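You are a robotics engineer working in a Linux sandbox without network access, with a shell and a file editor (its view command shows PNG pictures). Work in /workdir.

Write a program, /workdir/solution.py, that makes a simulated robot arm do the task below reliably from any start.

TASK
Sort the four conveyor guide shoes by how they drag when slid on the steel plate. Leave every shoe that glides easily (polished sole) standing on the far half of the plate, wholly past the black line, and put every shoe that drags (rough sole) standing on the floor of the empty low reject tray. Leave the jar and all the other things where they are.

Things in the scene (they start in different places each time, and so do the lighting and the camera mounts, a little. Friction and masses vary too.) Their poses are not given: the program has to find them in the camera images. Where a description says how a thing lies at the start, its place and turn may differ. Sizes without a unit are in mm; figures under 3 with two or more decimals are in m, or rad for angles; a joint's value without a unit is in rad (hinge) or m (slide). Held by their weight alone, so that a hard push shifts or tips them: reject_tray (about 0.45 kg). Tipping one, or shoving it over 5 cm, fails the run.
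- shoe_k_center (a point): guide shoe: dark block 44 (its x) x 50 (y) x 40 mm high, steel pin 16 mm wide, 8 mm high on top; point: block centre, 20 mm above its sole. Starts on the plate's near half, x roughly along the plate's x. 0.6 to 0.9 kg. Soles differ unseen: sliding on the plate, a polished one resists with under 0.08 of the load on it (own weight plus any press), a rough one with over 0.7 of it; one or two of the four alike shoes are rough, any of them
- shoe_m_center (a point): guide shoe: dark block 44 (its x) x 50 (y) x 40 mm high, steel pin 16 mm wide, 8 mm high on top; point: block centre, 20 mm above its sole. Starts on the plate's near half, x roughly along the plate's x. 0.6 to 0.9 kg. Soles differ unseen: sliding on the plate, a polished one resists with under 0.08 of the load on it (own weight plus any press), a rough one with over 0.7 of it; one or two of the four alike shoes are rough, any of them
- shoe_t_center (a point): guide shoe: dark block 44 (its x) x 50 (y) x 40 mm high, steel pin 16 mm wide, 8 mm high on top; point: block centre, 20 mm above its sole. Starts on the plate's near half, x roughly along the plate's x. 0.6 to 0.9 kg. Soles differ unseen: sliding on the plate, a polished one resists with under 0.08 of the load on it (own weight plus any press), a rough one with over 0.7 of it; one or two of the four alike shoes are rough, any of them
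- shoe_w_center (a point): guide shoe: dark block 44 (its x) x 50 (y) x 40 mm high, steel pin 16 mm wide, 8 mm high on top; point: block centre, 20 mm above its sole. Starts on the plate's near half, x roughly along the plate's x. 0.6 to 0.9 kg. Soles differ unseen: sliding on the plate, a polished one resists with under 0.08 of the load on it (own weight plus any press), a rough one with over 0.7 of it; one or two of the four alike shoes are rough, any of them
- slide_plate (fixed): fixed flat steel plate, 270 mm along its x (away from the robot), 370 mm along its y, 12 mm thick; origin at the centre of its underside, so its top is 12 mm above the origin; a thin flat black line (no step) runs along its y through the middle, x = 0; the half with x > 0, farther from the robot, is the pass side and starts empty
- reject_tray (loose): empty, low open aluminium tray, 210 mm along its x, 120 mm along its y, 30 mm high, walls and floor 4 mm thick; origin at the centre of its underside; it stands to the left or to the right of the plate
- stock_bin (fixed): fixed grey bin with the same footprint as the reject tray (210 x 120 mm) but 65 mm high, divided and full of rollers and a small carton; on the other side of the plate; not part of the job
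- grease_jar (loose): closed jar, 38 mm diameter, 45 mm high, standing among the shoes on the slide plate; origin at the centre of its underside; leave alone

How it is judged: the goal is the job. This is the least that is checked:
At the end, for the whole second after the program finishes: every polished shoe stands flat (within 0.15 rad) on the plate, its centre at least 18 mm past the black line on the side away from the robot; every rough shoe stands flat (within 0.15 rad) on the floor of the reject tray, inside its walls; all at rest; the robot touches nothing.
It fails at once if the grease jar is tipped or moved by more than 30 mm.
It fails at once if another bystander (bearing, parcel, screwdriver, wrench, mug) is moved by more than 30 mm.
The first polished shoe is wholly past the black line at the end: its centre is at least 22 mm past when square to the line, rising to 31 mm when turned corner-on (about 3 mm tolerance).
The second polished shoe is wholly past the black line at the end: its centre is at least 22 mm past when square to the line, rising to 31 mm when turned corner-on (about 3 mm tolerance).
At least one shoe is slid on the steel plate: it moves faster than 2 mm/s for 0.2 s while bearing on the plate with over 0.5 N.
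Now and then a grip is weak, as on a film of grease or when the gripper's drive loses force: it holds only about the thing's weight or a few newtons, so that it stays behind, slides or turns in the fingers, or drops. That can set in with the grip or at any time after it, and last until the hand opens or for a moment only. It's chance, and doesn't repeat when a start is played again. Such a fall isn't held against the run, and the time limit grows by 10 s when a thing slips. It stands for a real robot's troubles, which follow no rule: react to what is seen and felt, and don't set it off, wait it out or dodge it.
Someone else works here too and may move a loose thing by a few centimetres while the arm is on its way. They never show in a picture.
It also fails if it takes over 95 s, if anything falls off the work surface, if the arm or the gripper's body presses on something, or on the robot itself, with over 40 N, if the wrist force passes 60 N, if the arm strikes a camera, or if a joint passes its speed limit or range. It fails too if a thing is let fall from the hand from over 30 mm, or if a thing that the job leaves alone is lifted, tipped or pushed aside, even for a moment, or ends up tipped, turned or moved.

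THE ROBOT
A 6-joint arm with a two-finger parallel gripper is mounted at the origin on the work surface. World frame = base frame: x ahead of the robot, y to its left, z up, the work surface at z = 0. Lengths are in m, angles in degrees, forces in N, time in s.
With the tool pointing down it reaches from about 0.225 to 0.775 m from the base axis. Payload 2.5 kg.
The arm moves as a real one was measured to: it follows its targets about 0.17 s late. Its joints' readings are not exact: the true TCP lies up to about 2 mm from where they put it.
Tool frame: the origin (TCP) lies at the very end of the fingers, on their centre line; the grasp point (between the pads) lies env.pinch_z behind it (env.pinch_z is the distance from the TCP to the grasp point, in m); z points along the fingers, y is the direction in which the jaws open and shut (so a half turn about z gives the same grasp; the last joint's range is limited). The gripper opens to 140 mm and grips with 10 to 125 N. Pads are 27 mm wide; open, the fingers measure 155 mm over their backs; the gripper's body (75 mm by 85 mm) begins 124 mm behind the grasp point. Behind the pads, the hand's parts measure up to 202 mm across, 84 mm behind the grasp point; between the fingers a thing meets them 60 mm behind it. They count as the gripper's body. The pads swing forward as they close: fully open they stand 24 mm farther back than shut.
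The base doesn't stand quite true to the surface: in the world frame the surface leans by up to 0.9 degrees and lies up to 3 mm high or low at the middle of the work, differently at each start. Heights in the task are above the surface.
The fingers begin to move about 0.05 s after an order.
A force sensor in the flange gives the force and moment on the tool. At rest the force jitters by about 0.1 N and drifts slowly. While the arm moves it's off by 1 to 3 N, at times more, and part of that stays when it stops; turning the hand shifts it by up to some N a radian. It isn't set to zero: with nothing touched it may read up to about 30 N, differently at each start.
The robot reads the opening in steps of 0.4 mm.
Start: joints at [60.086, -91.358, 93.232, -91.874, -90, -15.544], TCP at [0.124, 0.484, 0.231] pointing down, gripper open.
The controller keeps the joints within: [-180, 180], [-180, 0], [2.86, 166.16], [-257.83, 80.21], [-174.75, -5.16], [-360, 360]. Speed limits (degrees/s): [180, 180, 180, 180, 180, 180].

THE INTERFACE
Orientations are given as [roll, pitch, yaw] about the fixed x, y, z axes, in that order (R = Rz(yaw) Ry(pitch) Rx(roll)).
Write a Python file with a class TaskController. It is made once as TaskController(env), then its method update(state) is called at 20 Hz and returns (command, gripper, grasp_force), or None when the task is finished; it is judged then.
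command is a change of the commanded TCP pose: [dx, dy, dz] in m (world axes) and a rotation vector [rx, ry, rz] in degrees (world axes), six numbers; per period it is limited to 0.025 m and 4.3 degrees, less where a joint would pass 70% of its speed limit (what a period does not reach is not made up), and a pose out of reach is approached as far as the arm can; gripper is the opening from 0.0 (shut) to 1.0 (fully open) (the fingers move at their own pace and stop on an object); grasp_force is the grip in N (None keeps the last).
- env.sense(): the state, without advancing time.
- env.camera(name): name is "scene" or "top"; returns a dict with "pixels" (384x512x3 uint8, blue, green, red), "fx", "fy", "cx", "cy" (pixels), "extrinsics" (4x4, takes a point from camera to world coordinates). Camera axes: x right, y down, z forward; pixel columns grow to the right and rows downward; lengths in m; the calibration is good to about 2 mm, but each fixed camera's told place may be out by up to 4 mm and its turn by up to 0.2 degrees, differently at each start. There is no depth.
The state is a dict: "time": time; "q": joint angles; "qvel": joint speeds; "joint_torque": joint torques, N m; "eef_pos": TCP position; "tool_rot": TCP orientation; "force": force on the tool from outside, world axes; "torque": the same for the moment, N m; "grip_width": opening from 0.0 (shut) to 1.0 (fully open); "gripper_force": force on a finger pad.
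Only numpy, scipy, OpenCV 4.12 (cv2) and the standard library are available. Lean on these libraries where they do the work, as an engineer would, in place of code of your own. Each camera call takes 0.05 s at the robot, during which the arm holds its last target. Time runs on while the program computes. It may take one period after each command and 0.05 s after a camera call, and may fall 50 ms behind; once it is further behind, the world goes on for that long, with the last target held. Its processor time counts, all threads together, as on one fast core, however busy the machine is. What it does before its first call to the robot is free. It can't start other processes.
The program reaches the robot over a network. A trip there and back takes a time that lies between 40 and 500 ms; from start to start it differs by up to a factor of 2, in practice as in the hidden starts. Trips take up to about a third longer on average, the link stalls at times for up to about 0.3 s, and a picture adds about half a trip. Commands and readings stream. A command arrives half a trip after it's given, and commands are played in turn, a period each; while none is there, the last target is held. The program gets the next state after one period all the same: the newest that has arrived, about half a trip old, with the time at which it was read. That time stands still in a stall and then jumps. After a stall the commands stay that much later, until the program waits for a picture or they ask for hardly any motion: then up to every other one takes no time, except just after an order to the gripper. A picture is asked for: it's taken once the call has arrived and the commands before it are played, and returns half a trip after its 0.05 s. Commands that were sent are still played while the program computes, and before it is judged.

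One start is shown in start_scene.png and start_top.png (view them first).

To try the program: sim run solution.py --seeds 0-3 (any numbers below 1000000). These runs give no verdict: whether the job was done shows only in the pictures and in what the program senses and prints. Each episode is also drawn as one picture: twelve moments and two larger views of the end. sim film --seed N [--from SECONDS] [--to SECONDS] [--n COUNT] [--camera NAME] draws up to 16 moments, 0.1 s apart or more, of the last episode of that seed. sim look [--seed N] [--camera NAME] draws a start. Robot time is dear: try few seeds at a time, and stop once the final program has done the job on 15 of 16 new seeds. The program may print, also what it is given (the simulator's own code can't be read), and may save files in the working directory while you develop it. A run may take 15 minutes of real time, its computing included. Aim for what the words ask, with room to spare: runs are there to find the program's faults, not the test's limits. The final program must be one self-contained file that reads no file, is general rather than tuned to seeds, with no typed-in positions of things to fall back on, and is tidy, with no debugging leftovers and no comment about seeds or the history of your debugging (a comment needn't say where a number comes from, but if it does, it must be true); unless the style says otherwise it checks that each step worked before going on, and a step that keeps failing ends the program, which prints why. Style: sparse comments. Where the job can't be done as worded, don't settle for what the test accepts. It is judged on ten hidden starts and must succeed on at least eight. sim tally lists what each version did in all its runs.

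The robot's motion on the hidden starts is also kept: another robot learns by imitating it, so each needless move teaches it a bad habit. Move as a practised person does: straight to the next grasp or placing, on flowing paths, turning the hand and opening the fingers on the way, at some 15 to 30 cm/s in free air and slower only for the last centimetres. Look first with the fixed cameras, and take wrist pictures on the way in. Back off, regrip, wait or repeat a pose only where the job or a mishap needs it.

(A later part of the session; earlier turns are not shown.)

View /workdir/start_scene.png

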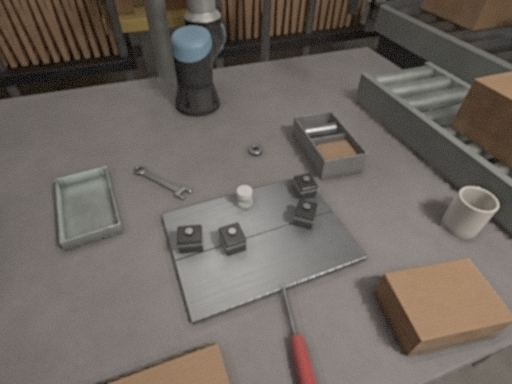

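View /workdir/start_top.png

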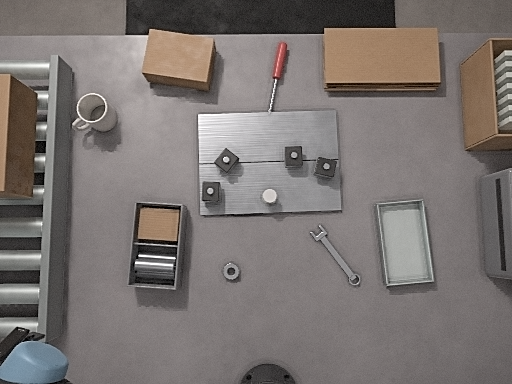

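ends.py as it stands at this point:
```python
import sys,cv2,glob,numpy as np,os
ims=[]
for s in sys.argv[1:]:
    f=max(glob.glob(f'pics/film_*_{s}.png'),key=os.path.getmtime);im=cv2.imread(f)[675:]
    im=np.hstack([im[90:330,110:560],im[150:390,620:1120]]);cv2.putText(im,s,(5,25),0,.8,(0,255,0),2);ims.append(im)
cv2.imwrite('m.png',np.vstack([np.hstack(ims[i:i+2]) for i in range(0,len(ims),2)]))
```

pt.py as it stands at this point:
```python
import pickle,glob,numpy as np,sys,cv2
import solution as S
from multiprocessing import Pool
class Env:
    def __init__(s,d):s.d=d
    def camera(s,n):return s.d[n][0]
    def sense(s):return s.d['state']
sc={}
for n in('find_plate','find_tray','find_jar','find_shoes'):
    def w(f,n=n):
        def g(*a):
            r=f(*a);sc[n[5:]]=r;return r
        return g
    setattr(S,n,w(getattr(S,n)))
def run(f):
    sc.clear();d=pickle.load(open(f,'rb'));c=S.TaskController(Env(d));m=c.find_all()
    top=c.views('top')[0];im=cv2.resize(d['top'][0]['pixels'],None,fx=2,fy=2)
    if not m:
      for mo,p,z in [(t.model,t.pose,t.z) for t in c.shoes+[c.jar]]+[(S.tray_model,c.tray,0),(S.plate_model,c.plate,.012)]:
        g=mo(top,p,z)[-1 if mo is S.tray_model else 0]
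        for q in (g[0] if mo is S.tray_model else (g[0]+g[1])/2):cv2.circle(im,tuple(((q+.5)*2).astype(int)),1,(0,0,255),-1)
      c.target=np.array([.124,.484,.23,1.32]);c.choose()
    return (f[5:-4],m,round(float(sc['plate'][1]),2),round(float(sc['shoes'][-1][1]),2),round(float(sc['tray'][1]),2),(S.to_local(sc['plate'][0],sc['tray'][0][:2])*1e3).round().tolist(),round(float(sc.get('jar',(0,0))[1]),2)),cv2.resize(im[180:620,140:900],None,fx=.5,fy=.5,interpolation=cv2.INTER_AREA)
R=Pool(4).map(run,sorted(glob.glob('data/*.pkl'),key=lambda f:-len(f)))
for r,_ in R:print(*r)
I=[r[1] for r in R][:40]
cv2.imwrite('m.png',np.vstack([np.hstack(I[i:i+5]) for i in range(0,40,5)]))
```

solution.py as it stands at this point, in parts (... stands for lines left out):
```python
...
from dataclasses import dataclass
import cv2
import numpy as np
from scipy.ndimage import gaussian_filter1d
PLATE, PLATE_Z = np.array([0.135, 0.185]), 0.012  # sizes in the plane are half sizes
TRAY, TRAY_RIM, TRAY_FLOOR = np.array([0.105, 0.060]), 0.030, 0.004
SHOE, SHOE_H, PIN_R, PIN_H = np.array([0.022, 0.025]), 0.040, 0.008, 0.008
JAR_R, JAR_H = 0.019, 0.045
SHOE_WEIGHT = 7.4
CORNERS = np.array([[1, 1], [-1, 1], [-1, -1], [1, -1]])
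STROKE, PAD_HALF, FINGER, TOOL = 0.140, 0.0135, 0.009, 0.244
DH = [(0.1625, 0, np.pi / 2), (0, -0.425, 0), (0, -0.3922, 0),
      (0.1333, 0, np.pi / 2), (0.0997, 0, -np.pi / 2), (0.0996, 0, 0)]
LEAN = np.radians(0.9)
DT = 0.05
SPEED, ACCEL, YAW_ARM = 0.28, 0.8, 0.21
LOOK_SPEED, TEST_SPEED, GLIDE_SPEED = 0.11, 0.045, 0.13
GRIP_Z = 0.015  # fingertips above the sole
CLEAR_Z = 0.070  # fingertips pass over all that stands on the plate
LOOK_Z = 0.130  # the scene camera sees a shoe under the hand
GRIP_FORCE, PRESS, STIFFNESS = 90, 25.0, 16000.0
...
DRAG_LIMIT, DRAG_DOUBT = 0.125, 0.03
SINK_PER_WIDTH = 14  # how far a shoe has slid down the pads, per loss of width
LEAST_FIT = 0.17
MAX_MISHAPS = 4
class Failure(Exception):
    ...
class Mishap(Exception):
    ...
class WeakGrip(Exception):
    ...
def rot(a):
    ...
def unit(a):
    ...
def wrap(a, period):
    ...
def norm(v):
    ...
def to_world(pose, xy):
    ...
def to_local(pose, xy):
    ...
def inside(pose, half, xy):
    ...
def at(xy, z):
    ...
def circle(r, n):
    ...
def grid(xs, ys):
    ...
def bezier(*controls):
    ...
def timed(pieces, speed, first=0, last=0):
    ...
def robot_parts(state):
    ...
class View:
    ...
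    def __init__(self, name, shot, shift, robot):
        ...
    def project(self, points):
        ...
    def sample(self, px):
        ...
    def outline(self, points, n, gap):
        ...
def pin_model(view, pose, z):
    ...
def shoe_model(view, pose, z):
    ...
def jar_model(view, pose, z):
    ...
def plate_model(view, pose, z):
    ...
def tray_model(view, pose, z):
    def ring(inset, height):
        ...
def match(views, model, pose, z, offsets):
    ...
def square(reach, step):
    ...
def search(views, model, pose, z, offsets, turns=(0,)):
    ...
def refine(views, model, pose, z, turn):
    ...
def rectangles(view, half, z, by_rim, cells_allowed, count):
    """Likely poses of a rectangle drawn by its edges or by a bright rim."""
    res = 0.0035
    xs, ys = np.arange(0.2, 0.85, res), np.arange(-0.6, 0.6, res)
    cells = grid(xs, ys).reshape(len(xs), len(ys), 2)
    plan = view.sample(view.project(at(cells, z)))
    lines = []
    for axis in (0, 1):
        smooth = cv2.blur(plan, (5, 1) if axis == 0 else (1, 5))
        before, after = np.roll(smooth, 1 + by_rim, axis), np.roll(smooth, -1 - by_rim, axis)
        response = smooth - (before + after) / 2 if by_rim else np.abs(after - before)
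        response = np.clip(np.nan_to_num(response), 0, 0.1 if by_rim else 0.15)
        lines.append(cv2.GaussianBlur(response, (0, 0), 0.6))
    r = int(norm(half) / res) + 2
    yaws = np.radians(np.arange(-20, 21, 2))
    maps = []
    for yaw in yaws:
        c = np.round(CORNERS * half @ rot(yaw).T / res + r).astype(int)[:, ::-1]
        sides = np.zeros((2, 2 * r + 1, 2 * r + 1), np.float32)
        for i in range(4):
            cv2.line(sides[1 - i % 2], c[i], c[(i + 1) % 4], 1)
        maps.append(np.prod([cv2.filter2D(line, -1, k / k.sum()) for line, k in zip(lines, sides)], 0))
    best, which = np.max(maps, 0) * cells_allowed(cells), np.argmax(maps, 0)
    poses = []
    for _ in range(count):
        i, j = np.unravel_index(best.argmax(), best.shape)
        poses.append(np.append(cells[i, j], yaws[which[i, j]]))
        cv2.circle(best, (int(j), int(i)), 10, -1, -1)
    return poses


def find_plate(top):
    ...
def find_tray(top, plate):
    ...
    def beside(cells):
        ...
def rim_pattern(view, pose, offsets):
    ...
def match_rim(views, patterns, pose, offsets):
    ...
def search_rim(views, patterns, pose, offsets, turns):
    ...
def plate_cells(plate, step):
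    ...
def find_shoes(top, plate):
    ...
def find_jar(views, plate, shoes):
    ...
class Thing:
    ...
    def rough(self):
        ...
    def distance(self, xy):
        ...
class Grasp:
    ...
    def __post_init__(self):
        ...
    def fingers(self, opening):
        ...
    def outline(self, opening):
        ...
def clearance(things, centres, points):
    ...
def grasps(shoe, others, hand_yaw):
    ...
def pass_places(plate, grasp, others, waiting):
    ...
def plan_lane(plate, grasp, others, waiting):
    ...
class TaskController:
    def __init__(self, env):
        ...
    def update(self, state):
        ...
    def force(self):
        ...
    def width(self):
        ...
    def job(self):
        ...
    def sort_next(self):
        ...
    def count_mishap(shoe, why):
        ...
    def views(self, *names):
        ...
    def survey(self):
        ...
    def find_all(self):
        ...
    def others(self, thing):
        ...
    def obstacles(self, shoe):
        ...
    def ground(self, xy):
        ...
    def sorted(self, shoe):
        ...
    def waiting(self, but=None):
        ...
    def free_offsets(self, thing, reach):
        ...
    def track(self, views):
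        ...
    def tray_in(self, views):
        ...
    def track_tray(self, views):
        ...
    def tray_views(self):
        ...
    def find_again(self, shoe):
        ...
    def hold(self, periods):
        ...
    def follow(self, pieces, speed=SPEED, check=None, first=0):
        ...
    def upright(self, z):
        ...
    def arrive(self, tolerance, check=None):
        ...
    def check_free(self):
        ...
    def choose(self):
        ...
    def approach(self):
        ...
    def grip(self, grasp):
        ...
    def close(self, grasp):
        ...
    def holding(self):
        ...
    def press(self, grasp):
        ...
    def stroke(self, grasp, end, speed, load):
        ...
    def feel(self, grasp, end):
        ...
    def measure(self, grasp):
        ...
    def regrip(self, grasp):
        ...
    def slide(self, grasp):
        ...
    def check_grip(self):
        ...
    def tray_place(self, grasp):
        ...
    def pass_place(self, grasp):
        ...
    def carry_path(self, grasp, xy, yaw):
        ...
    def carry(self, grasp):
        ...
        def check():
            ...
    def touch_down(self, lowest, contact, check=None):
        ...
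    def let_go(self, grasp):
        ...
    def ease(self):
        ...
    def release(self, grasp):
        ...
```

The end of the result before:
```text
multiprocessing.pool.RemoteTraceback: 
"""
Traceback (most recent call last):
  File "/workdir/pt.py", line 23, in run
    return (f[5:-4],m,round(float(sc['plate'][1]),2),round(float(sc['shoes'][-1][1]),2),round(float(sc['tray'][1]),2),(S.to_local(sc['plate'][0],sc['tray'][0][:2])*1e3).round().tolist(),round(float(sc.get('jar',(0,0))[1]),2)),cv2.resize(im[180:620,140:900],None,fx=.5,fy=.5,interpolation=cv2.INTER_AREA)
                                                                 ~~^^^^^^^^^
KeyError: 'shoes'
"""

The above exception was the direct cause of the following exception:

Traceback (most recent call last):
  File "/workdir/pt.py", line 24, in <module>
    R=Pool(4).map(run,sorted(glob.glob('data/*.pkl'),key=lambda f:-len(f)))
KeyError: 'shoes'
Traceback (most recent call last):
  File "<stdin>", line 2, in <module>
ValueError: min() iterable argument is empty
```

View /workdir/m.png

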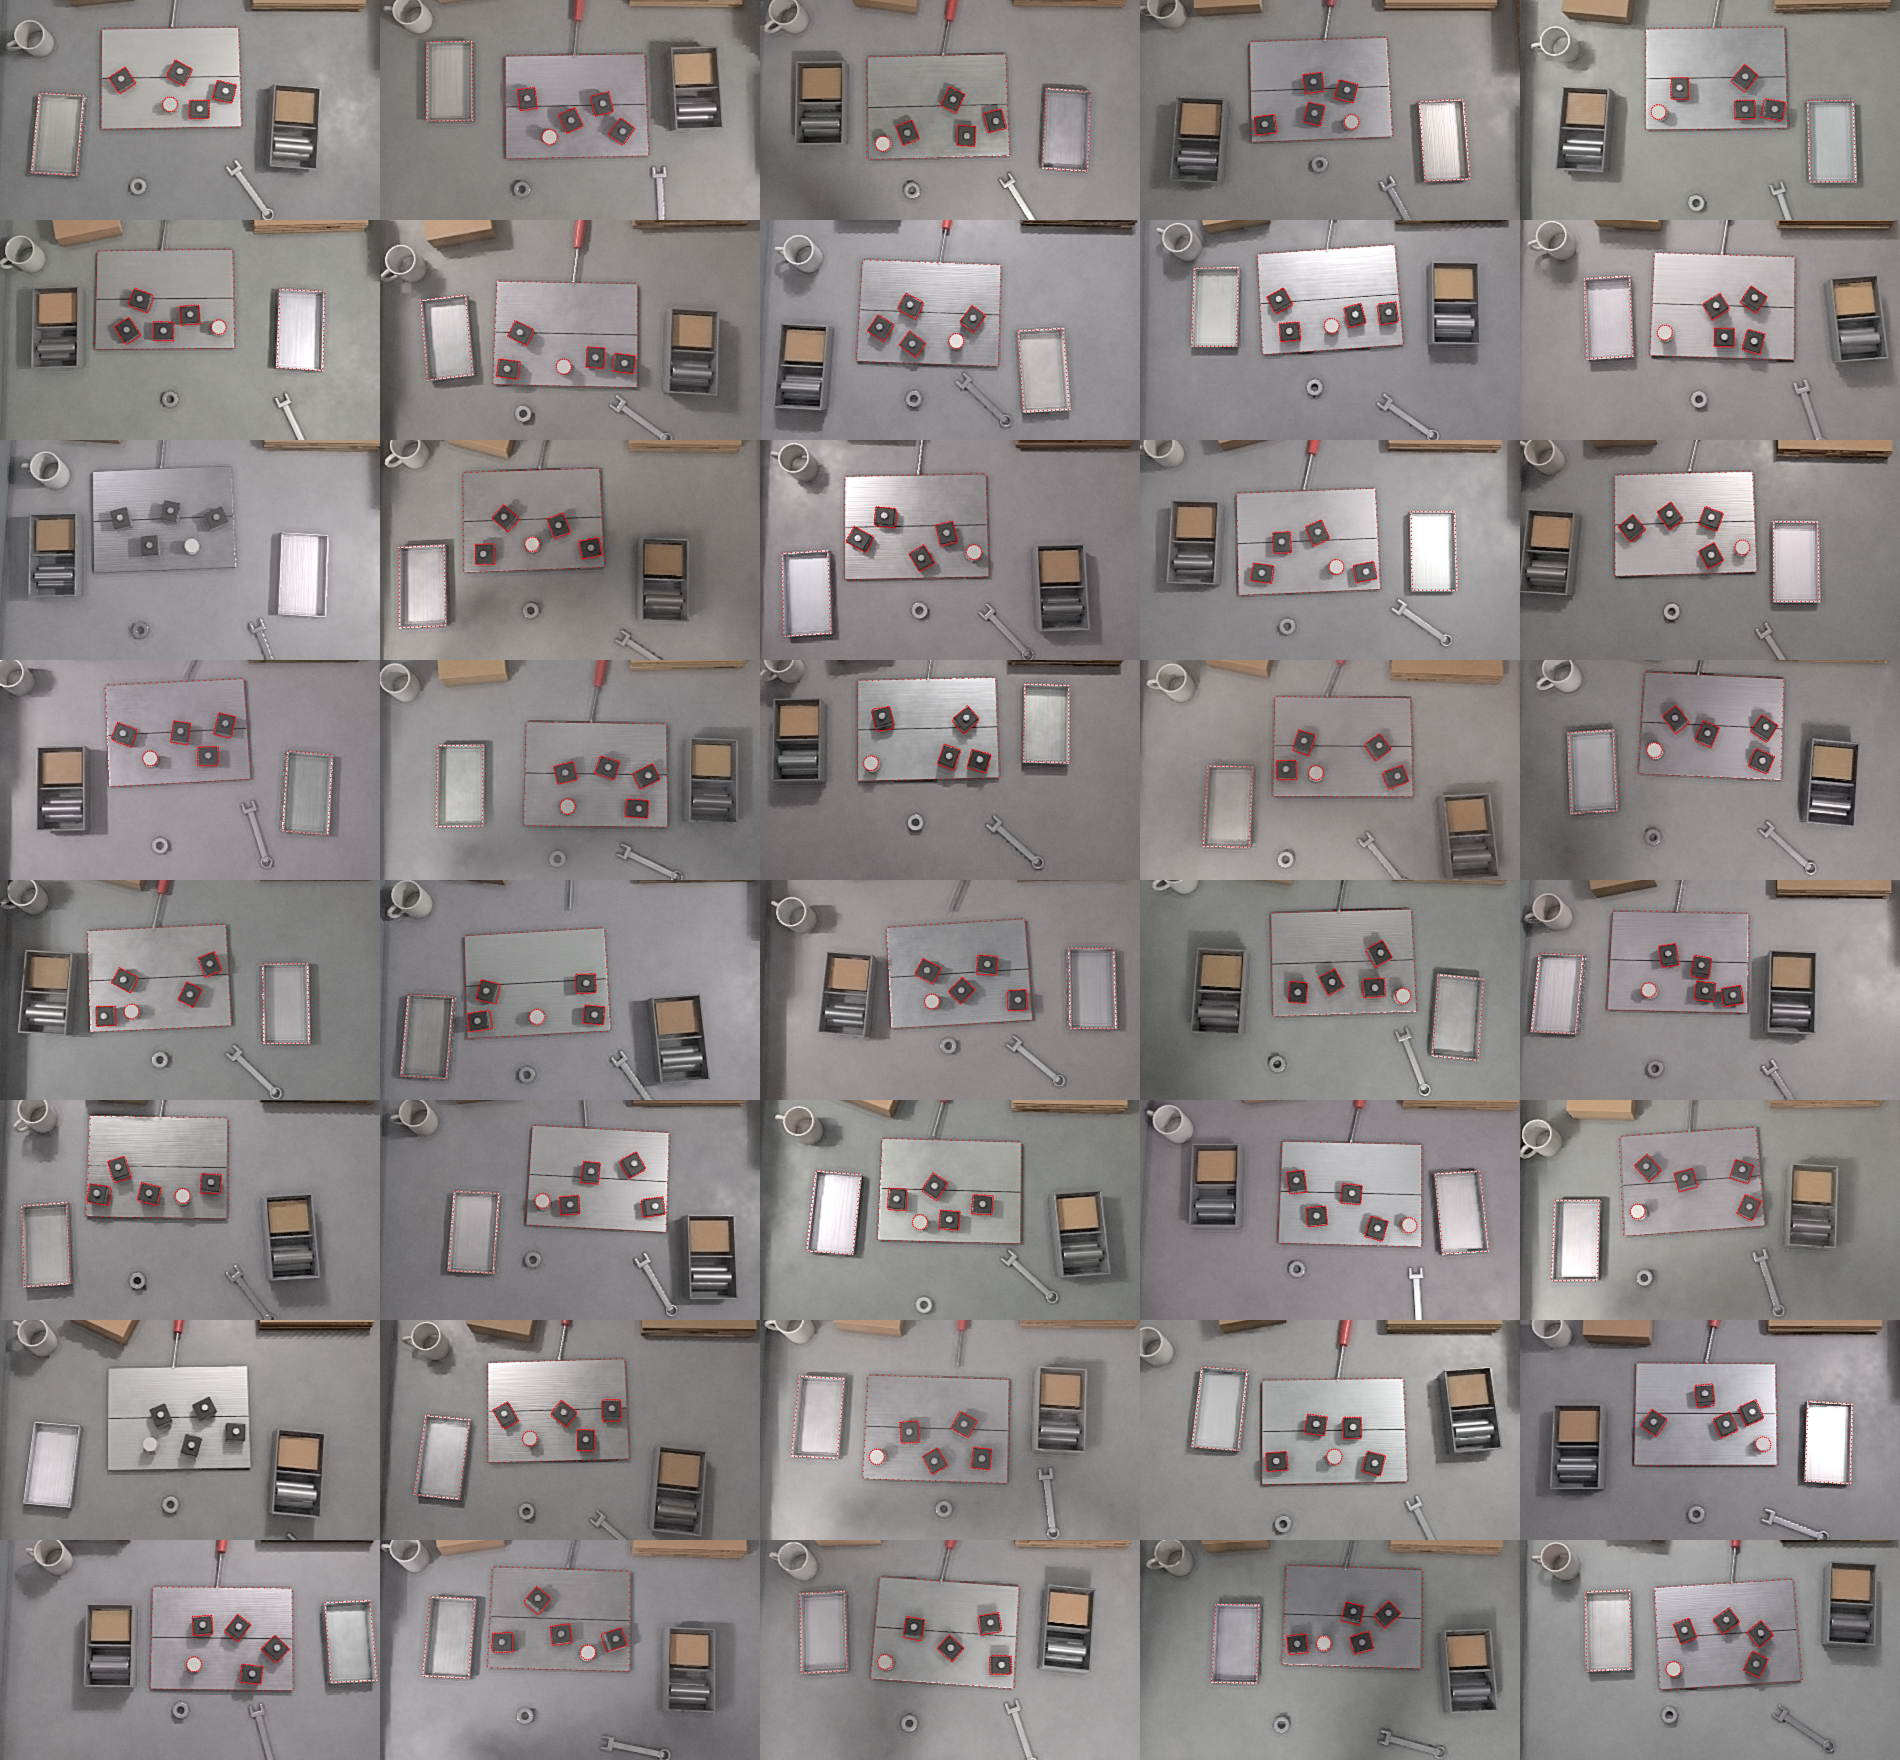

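```bash
cd /workdir; cat > rk.py <<'E'
import pickle,glob,numpy as np,types,os
from multiprocessing import Pool
src=open('solution.py').read()
def mod(s):
    import sys;m=types.ModuleType('v');sys.modules['v']=m;exec(s,m.__dict__);return m
A="maps.append(np.prod([cv2.filter2D(line, -1, k / k.sum()) for line, k in zip(lines, sides)], 0))"
mid="if not by_rim:\n            cv2.line(sides[0], (c[0] + c[1]) // 2, (c[2] + c[3]) // 2, 2)\n        "
V={'prod':src,'sum':src.replace(A,A.replace('np.prod','np.sum')),'prod+line':src.replace(A,mid+A),'sum+line':src.replace(A,mid+A.replace('np.prod','np.sum'))}
V={k:mod(v) for k,v in V.items()}
def run(f):
    d=pickle.load(open(f,'rb'));S=V['sum'];top=S.View('top',d['top'][0],np.zeros(2),S.robot_parts(d['state']));plate=S.find_plate(top)[0];t,ts=V['prod'].find_tray(top,plate)
    b=lambda c:S.inside(plate,S.PLATE+(.12,.3),c)&~S.inside(plate,S.PLATE+(1,.05),c);o=[]
    def rank(c,p):
        e=[S.norm((q-p)[:2]) for q in c];return int(np.argmin(e)) if min(e)<.012 else 12
    for k,M in V.items():o.append(rank(M.rectangles(top,S.PLATE,.012,False,lambda c:True,10),plate))
    for k in('prod','sum'):o.append(rank(V[k].rectangles(top,S.TRAY-.002,S.TRAY_RIM,True,b,10),t))
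    return o+[int(ts*100)]
R=np.array(Pool(4).map(run,glob.glob('data/*.pkl')))
for k,c in zip([*V,'tray prod','tray sum'],R.T):print(k,np.bincount(c))
print(np.sort(R[:,-1])[:5])
E
OMP_NUM_THREADS=1 python rk.py
```

```text
prod [55  0  0  0  0  0  0  0  0  0  0  0  6]
sum [61]
prod+line [55  0  0  0  0  0  0  0  0  0  0  0  6]
sum+line [60  0  0  0  0  0  0  0  0  0  0  0  1]
tray prod [13 14  6  1  2  0  0  2  0  0  0  0 23]
tray sum [13 14  5  2  0  0  1  1  0  0  0  0 25]
[3 3 3 3 3]
```

```bash
cd /workdir; sed -i 's/smooth = cv2.blur(plan, (5, 1) if axis == 0 else (1, 5))/smooth = cv2.GaussianBlur(plan, (5, 1) if axis == 0 else (1, 5), 0)/' solution.py; OMP_NUM_THREADS=1 python rk.py
```

```text
prod [61]
sum [61]
prod+line [61]
sum+line [61]
tray prod [20 18  5  0  1  1  0  1  2  1  0  0 12]
tray sum [21 19  4  1  0  0  3  1  0  0  0  0 12]
[40 41 43 43 44]
```

```bash
cd /workdir; sed -i 's|smooth - (before + after) / 2 if|smooth - np.maximum(before, after) if|' solution.py; OMP_NUM_THREADS=1 python rk.py | tail -3; sed -i 's/np.roll(smooth, 1 + by_rim, axis), np.roll(smooth, -1 - by_rim, axis)/np.roll(smooth, 1, axis), np.roll(smooth, -1, axis)/; s/0, 0.1 if by_rim/0, 0.05 if by_rim/' solution.py;  OMP_NUM_THREADS=1 python rk.py | tail -3
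```

```text
tray prod [37 11  3  5  2  3]
tray sum [39 11  2  3  2  3  1]
[40 41 43 43 44]
tray prod [52  5  3  1]
tray sum [53  3  2  3]
[40 41 43 43 44]
```

```bash
cd /workdir; OMP_NUM_THREADS=1 python pt.py > pt.txt; awk '$2!="None"' pt.txt; python -c "
rows=[l.split() for l in open('pt.txt')];print(len(rows),'min plate/shoe/tray/jar',[min(float(r[i]) for r in rows) for i in(2,3,4,-1)])"; awk 'length>120' solution.py; sim run solution.py --seeds 207-207 | grep -v drawn; sim run solution.py --seeds 400-403 | grep -v drawn; python ends.py 400 401 402 403 207 207
```

View /workdir/m.png

```text
61 min plate/shoe/tray/jar [0.37, 0.34, 0.41, 0.42]
seed 207: ran (29.2 s, 0.52 s of it while the program computed)
  peaks (forces smoothed over 0.04 s; joint_speed as a share of its limit): {'wrist_N': 30.08, 'joint_speed': 0.3}; upsets: ['reject_tray was moved 16 mm at 1.6 s']
  printed:
    shoe 4: drag 0.06 of the load, polished
    tray has moved by 16 mm
    shoe 3: drag 0.04 of the load, polished
    shoe 2: drag 0.20 of the load, rough
    shoe 1: drag 0.19 of the load, rough
    Done: 2 shoes past the line, 2 in the tray.
1 run
seed 400: ran (28.83 s, 0.53 s of it while the program computed)
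  peaks (forces smoothed over 0.04 s; joint_speed as a share of its limit): {'wrist_N': 29.55, 'joint_speed': 0.38}
  printed:
    shoe 3: drag 0.21 of the load, rough
    shoe 1: drag 0.07 of the load, polished
    shoe 2: drag 0.07 of the load, polished
    shoe 4: drag 0.20 of the load, rough
    Done: 2 shoes past the line, 2 in the tray.
seed 401: ran (29.92 s, 0.71 s of it while the program computed)
  peaks (forces smoothed over 0.04 s; joint_speed as a share of its limit): {'wrist_N': 27.72, 'joint_speed': 0.25}; upsets: ['reject_tray was moved 19 mm at 10.2 s']
  printed:
    shoe 4: drag 0.05 of the load, polished
    shoe 3: drag 0.19 of the load, rough
    tray has moved by 19 mm
    shoe 1: drag 0.20 of the load, rough
    shoe 2: drag 0.05 of the load, polished
    Done: 2 shoes past the line, 2 in the tray.
seed 402: ran (31.42 s, 0.76 s of it while the program computed)
  peaks (forces smoothed over 0.04 s; joint_speed as a share of its limit): {'wrist_N': 29.8, 'joint_speed': 0.39}; upsets: ['reject_tray was moved 20 mm at 6.4 s']
  printed:
    shoe 3: drag 0.19 of the load, rough
    tray has moved by 21 mm
    shoe 4: drag 0.06 of the load, polished
    shoe 1: the grip gives way under the press
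    shoe 1: drag 0.20 of the load, rough
    shoe 2: drag 0.06 of the load, polished
    Done: 2 shoes past the line, 2 in the tray.
seed 403: ran (32.12 s, 0.87 s of it while the program computed)
  peaks (forces smoothed over 0.04 s; joint_speed as a share of its limit): {'wrist_N': 27.45, 'joint_speed': 0.41}; upsets: ['reject_tray was moved 28 mm at 7.7 s']
  printed:
    shoe 1: drag 0.21 of the load, rough
    tray has moved by 27 mm
    shoe 3: drag 0.04 of the load, polished
    shoe 4: drag 0.06 of the load, polished
    shoe 2: drag 0.22 of the load, rough
    Done: 2 shoes past the line, 2 in the tray.
4 run
```

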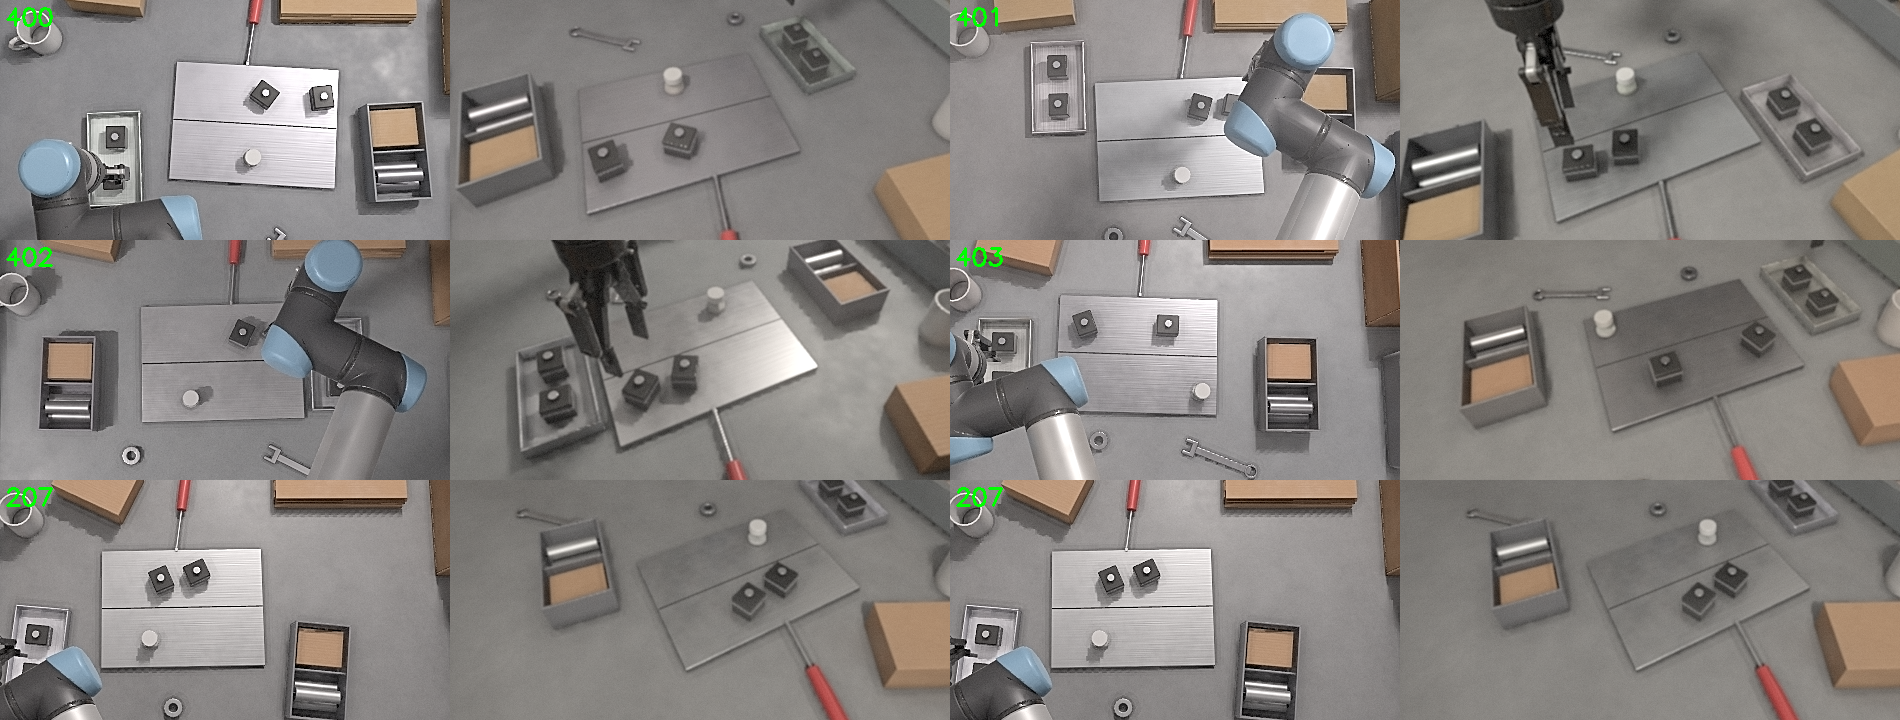

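```bash
cd /workdir; for r in 404-407 408-411 412-415; do sim run solution.py --seeds $r | grep -v -e drawn -e printed | sed 's/(forces smoothed.*limit)//' | tee -a final.txt; if grep -q -e Stopped -e fail final.txt; then break; fi; done; python ends.py $(grep -o '^seed [0-9]*' final.txt | cut -d' ' -f2)
```

View /workdir/m.png

```text
seed 404: ran (33.5 s, 0.63 s of it while the program computed)
  peaks : {'wrist_N': 30.11, 'joint_speed': 0.36}; upsets: ['reject_tray was moved 27 mm at 8.2 s']
    shoe 3: drag 0.21 of the load, rough
    tray has moved by 27 mm
    shoe 4: drag 0.07 of the load, polished
    shoe 1: drag 0.06 of the load, polished
    shoe 2: drag 0.23 of the load, rough
    Done: 2 shoes past the line, 2 in the tray.
seed 405: ran (30.98 s, 0.53 s of it while the program computed)
  peaks : {'wrist_N': 27.57, 'joint_speed': 0.33}
    shoe 4: drag 0.19 of the load, rough
    shoe 3: drag 0.20 of the load, rough
    shoe 2: the grip gives way under the press
    shoe 2: drag 0.07 of the load, polished
    shoe 1: drag 0.06 of the load, polished
    Done: 2 shoes past the line, 2 in the tray.
seed 406: ran (29.74 s, 0.36 s of it while the program computed)
  peaks : {'wrist_N': 25.85, 'joint_speed': 0.24}
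    shoe 1: drag 0.06 of the load, polished
    shoe 3: drag 0.06 of the load, polished
    shoe 4: drag 0.18 of the load, rough
    shoe 2: drag 0.19 of the load, rough
    Done: 2 shoes past the line, 2 in the tray.
seed 407: ran (32.07 s, 0.73 s of it while the program computed)
  peaks : {'wrist_N': 25.99, 'joint_speed': 0.37}
    shoe 1: drag 0.21 of the load, rough
    shoe 4: drag 0.06 of the load, polished
    shoe 2: drag 0.05 of the load, polished
    shoe 3: drag 0.18 of the load, rough
    Done: 2 shoes past the line, 2 in the tray.
4 run
seed 408: ran (31.77 s, 0.72 s of it while the program computed)
  peaks : {'wrist_N': 28.97, 'joint_speed': 0.22}; upsets: ['reject_tray was moved 26 mm at 6.8 s']
    shoe 3: drag 0.22 of the load, rough
    tray has moved by 26 mm
    shoe 4: drag 0.05 of the load, polished
    shoe 2: drag 0.21 of the load, rough
    shoe 1: drag 0.06 of the load, polished
    Done: 2 shoes past the line, 2 in the tray.
seed 409: ran (31.73 s, 0.58 s of it while the program computed)
  peaks : {'wrist_N': 27.77, 'joint_speed': 0.37}
    shoe 2: drag 0.08 of the load, polished
    shoe 4: drag 0.05 of the load, polished
    shoe 1: drag 0.20 of the load, rough
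    shoe 3: drag 0.19 of the load, rough
    Done: 2 shoes past the line, 2 in the tray.
seed 410: ran (30.03 s, 0.41 s of it while the program computed)
  peaks : {'wrist_N': 27.07, 'joint_speed': 0.3}
    shoe 4: drag 0.04 of the load, polished
    shoe 3: drag 0.07 of the load, polished
    shoe 1: drag 0.18 of the load, rough
    shoe 2: drag 0.19 of the load, rough
    Done: 2 shoes past the line, 2 in the tray.
seed 411: ran (32.17 s, 0.63 s of it while the program computed)
  peaks : {'wrist_N': 29.63, 'joint_speed': 0.35}; upsets: ['reject_tray was moved 29 mm at 2.3 s']
    shoe 3: drag 0.18 of the load, rough
    tray has moved by 29 mm
    shoe 4: drag 0.08 of the load, polished
    tray has moved by 10 mm
    shoe 2: drag 0.05 of the load, polished
    shoe 1: drag 0.18 of the load, rough
    shoe 3 has moved by 9 mm
    Done: 2 shoes past the line, 2 in the tray.
4 run
seed 412: ran (30.97 s, 0.54 s of it while the program computed)
  peaks : {'wrist_N': 26.01, 'joint_speed': 0.36}
    shoe 3: drag 0.06 of the load, polished
    shoe 1: drag 0.19 of the load, rough
    shoe 4: drag 0.05 of the load, polished
    shoe 2: the grip gives way under the press
    shoe 2: drag 0.19 of the load, rough
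    Done: 2 shoes past the line, 2 in the tray.
seed 413: ran (32.75 s, 0.83 s of it while the program computed)
  peaks : {'wrist_N': 28.92, 'joint_speed': 0.26}; upsets: ['reject_tray was moved 29 mm at 11.9 s']
    shoe 3: drag 0.05 of the load, polished
    shoe 4: drag 0.23 of the load, rough
    tray has moved by 28 mm
    shoe 2: drag 0.23 of the load, rough
    shoe 1: drag 0.06 of the load, polished
    Done: 2 shoes past the line, 2 in the tray.
seed 414: ran (29.28 s, 0.45 s of it while the program computed)
  peaks : {'wrist_N': 26.26, 'joint_speed': 0.29}
    shoe 2: drag 0.19 of the load, rough
    shoe 1: drag 0.05 of the load, polished
    shoe 3: drag 0.04 of the load, polished
    shoe 4: drag 0.19 of the load, rough
    Done: 2 shoes past the line, 2 in the tray.
seed 415: ran (29.32 s, 0.5 s of it while the program computed)
  peaks : {'wrist_N': 28.79, 'joint_speed': 0.29}
    shoe 2: drag 0.07 of the load, polished
    shoe 4: drag 0.07 of the load, polished
    shoe 1: drag 0.25 of the load, rough
    shoe 3: drag 0.24 of the load, rough
    Done: 2 shoes past the line, 2 in the tray.
4 run
```

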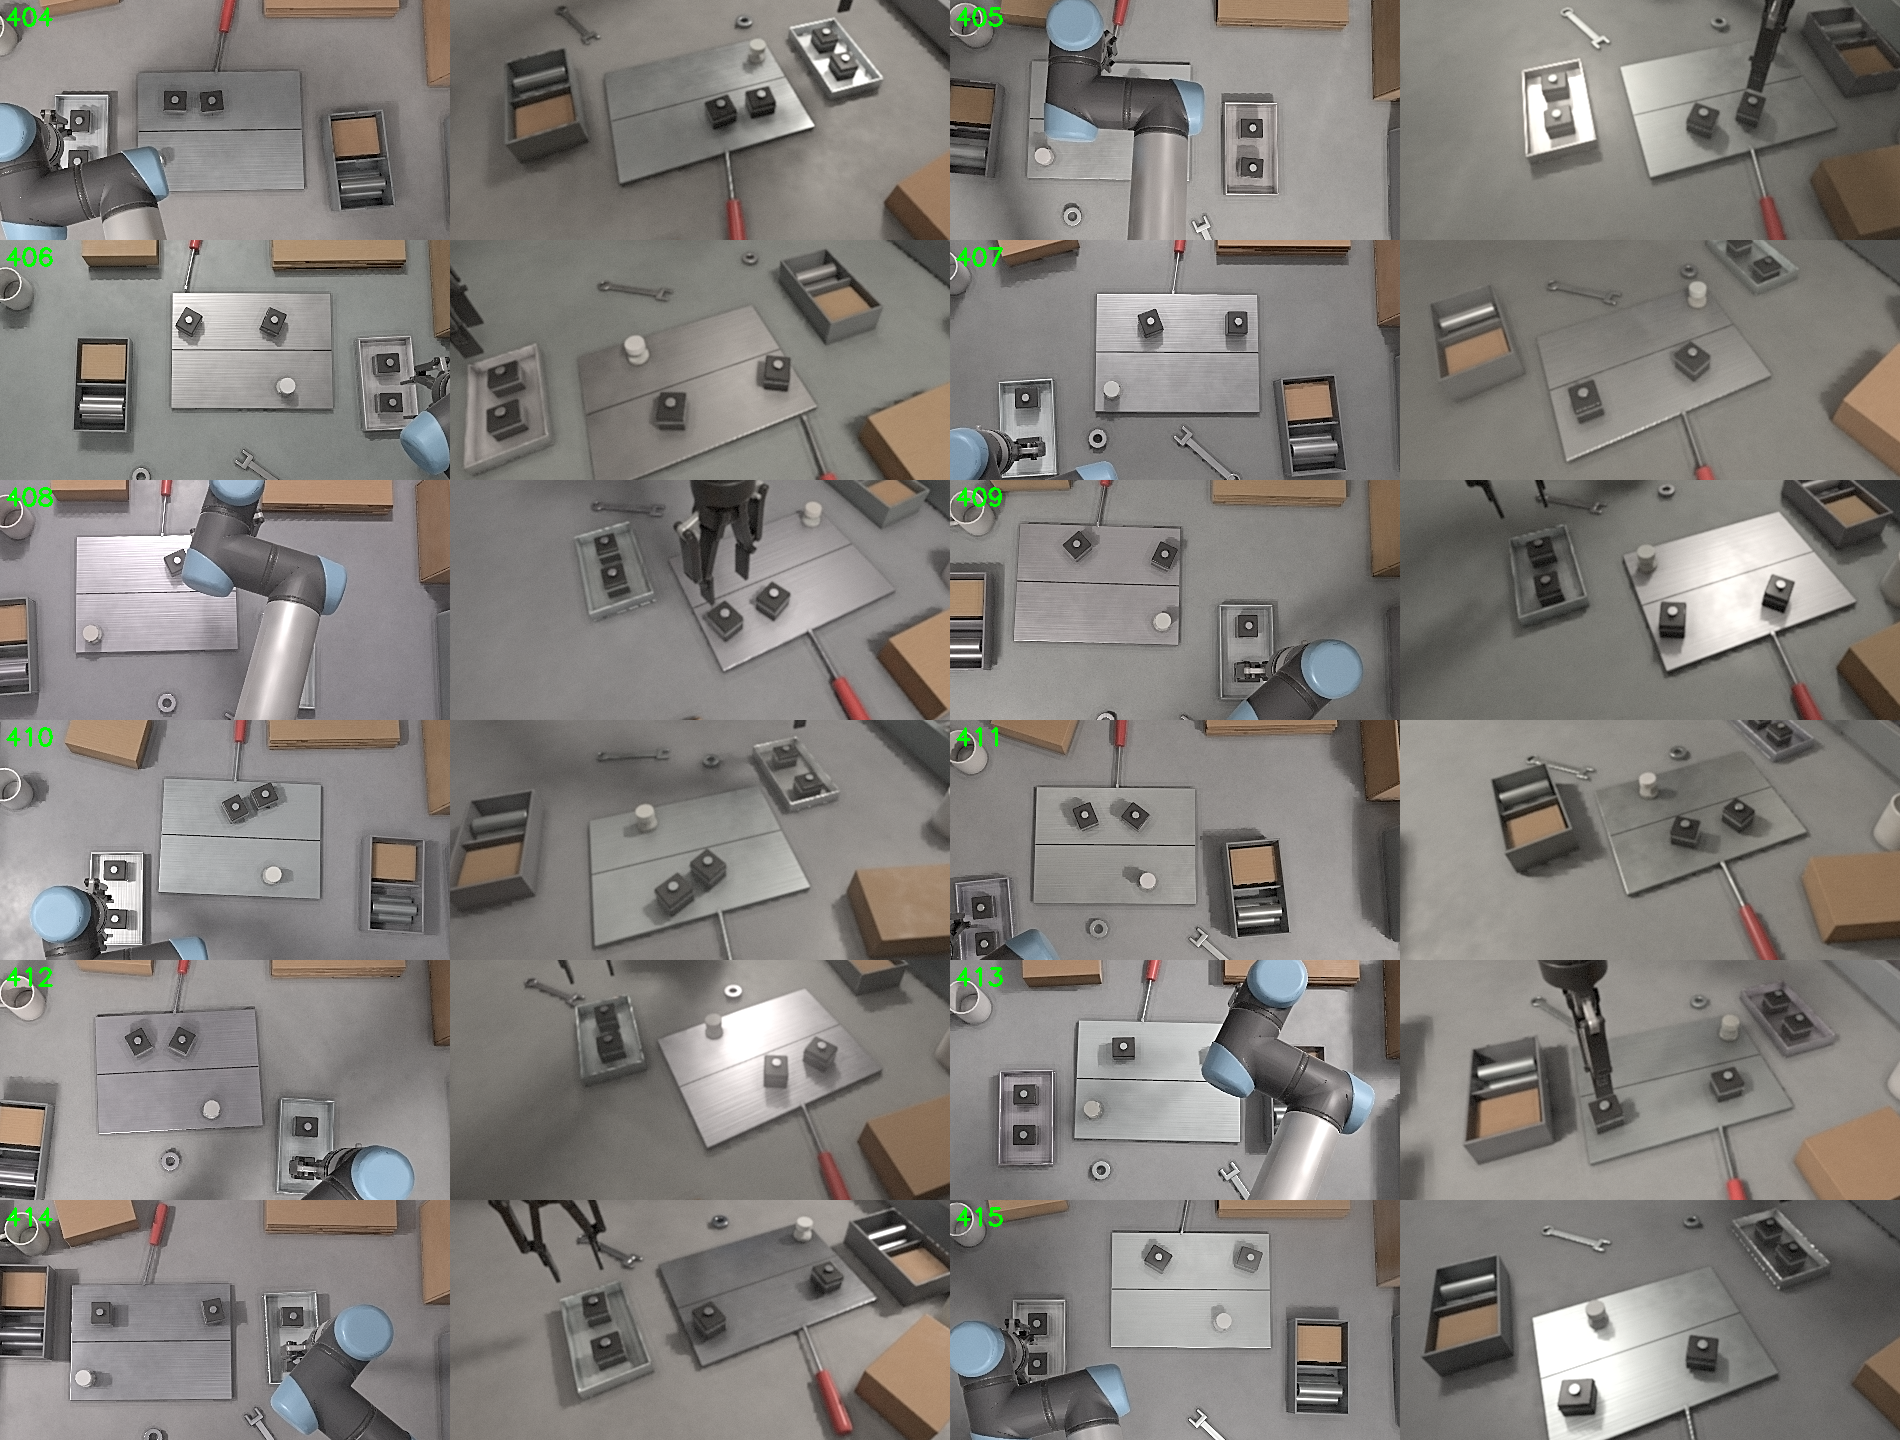

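```bash
cd /workdir; sim tally | tail -12; grep -n -i -E "seed|debug|pickle|open\(|TODO" solution.py; grep -n "^import\|^from" solution.py; grep -n "#" solution.py; wc -l solution.py
```

```text
version 4, exp2.py: 3 runs, on seeds 1-3; peak wrist force 43 N, highest fall 0 mm, largest shift of a thing to be left alone 0 mm
version 5, dbg.py: 10 runs, on seeds 0-9; peak wrist force 31 N, highest fall 0 mm, largest shift of a thing to be left alone 0 mm
version 6, exp2.py: 2 runs, on seeds 3-4; peak wrist force 44 N, highest fall 0 mm, largest shift of a thing to be left alone 0 mm
version 7, dbg.py: 12 runs, on seeds 10-19,101,205; peak wrist force 42 N, highest fall 0 mm, largest shift of a thing to be left alone 0 mm
version 8, injA.py: 1 runs, on seeds 3; peak wrist force 29 N, highest fall 19 mm, largest shift of a thing to be left alone 0 mm
version 9, injB.py: 1 runs, on seeds 0; peak wrist force 27 N, highest fall 54 mm, largest shift of a thing to be left alone 0 mm
version 10, injC.py: 1 runs, on seeds 12; peak wrist force 27 N, highest fall 0 mm, largest shift of a thing to be left alone 0 mm
version 11, injB.py: 1 runs, on seeds 0; peak wrist force 27 N, highest fall 54 mm, largest shift of a thing to be left alone 0 mm
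version 12, solution.py: 4 runs, on seeds 100-103; peak wrist force 28 N, highest fall 0 mm, largest shift of a thing to be left alone 0 mm
version 13, solution.py: 8 runs, on seeds 200-207; peak wrist force 30 N, highest fall 0 mm, largest shift of a thing to be left alone 0 mm
version 14, probe.py: 41 runs, on seeds 207,300-339; peak wrist force 0 N, highest fall 0 mm, largest shift of a thing to be left alone 0 mm
version 15, solution.py as it stands: 17 runs, on seeds 207,400-415; peak wrist force 30 N, highest fall 0 mm, largest shift of a thing to be left alone 0 mm
6:from dataclasses import dataclass
8:import cv2
9:import numpy as np
10:from scipy.ndimage import gaussian_filter1d
12:PLATE, PLATE_Z = np.array([0.135, 0.185]), 0.012  # sizes in the plane are half sizes
27:GRIP_Z = 0.015  # fingertips above the sole
28:CLEAR_Z = 0.070  # fingertips pass over all that stands on the plate
29:LOOK_Z = 0.130  # the scene camera sees a shoe under the hand
31:# Drag over load measures about 0.05 on polished soles and about 0.2 on rough ones.
33:SINK_PER_WIDTH = 14  # how far a shoe has slid down the pads, per loss of width
50:# Geometry
147:# Vision
187:# A model lists groups of pixel pairs: (brighter, darker, weight, usual contrast, whether the sign holds).
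371:# Planning
379:    fit: float = 1.0  # how well the last picture that showed its place bore the pose out
470:# Control
547:    # What is where
572:        # Meet between the two cameras, trusting the slanting one less along its line of sight.
687:    # Motion
715:    # The steps of the job
825:            # A stroke back cancels the sensor's offset.
958 solution.py
```

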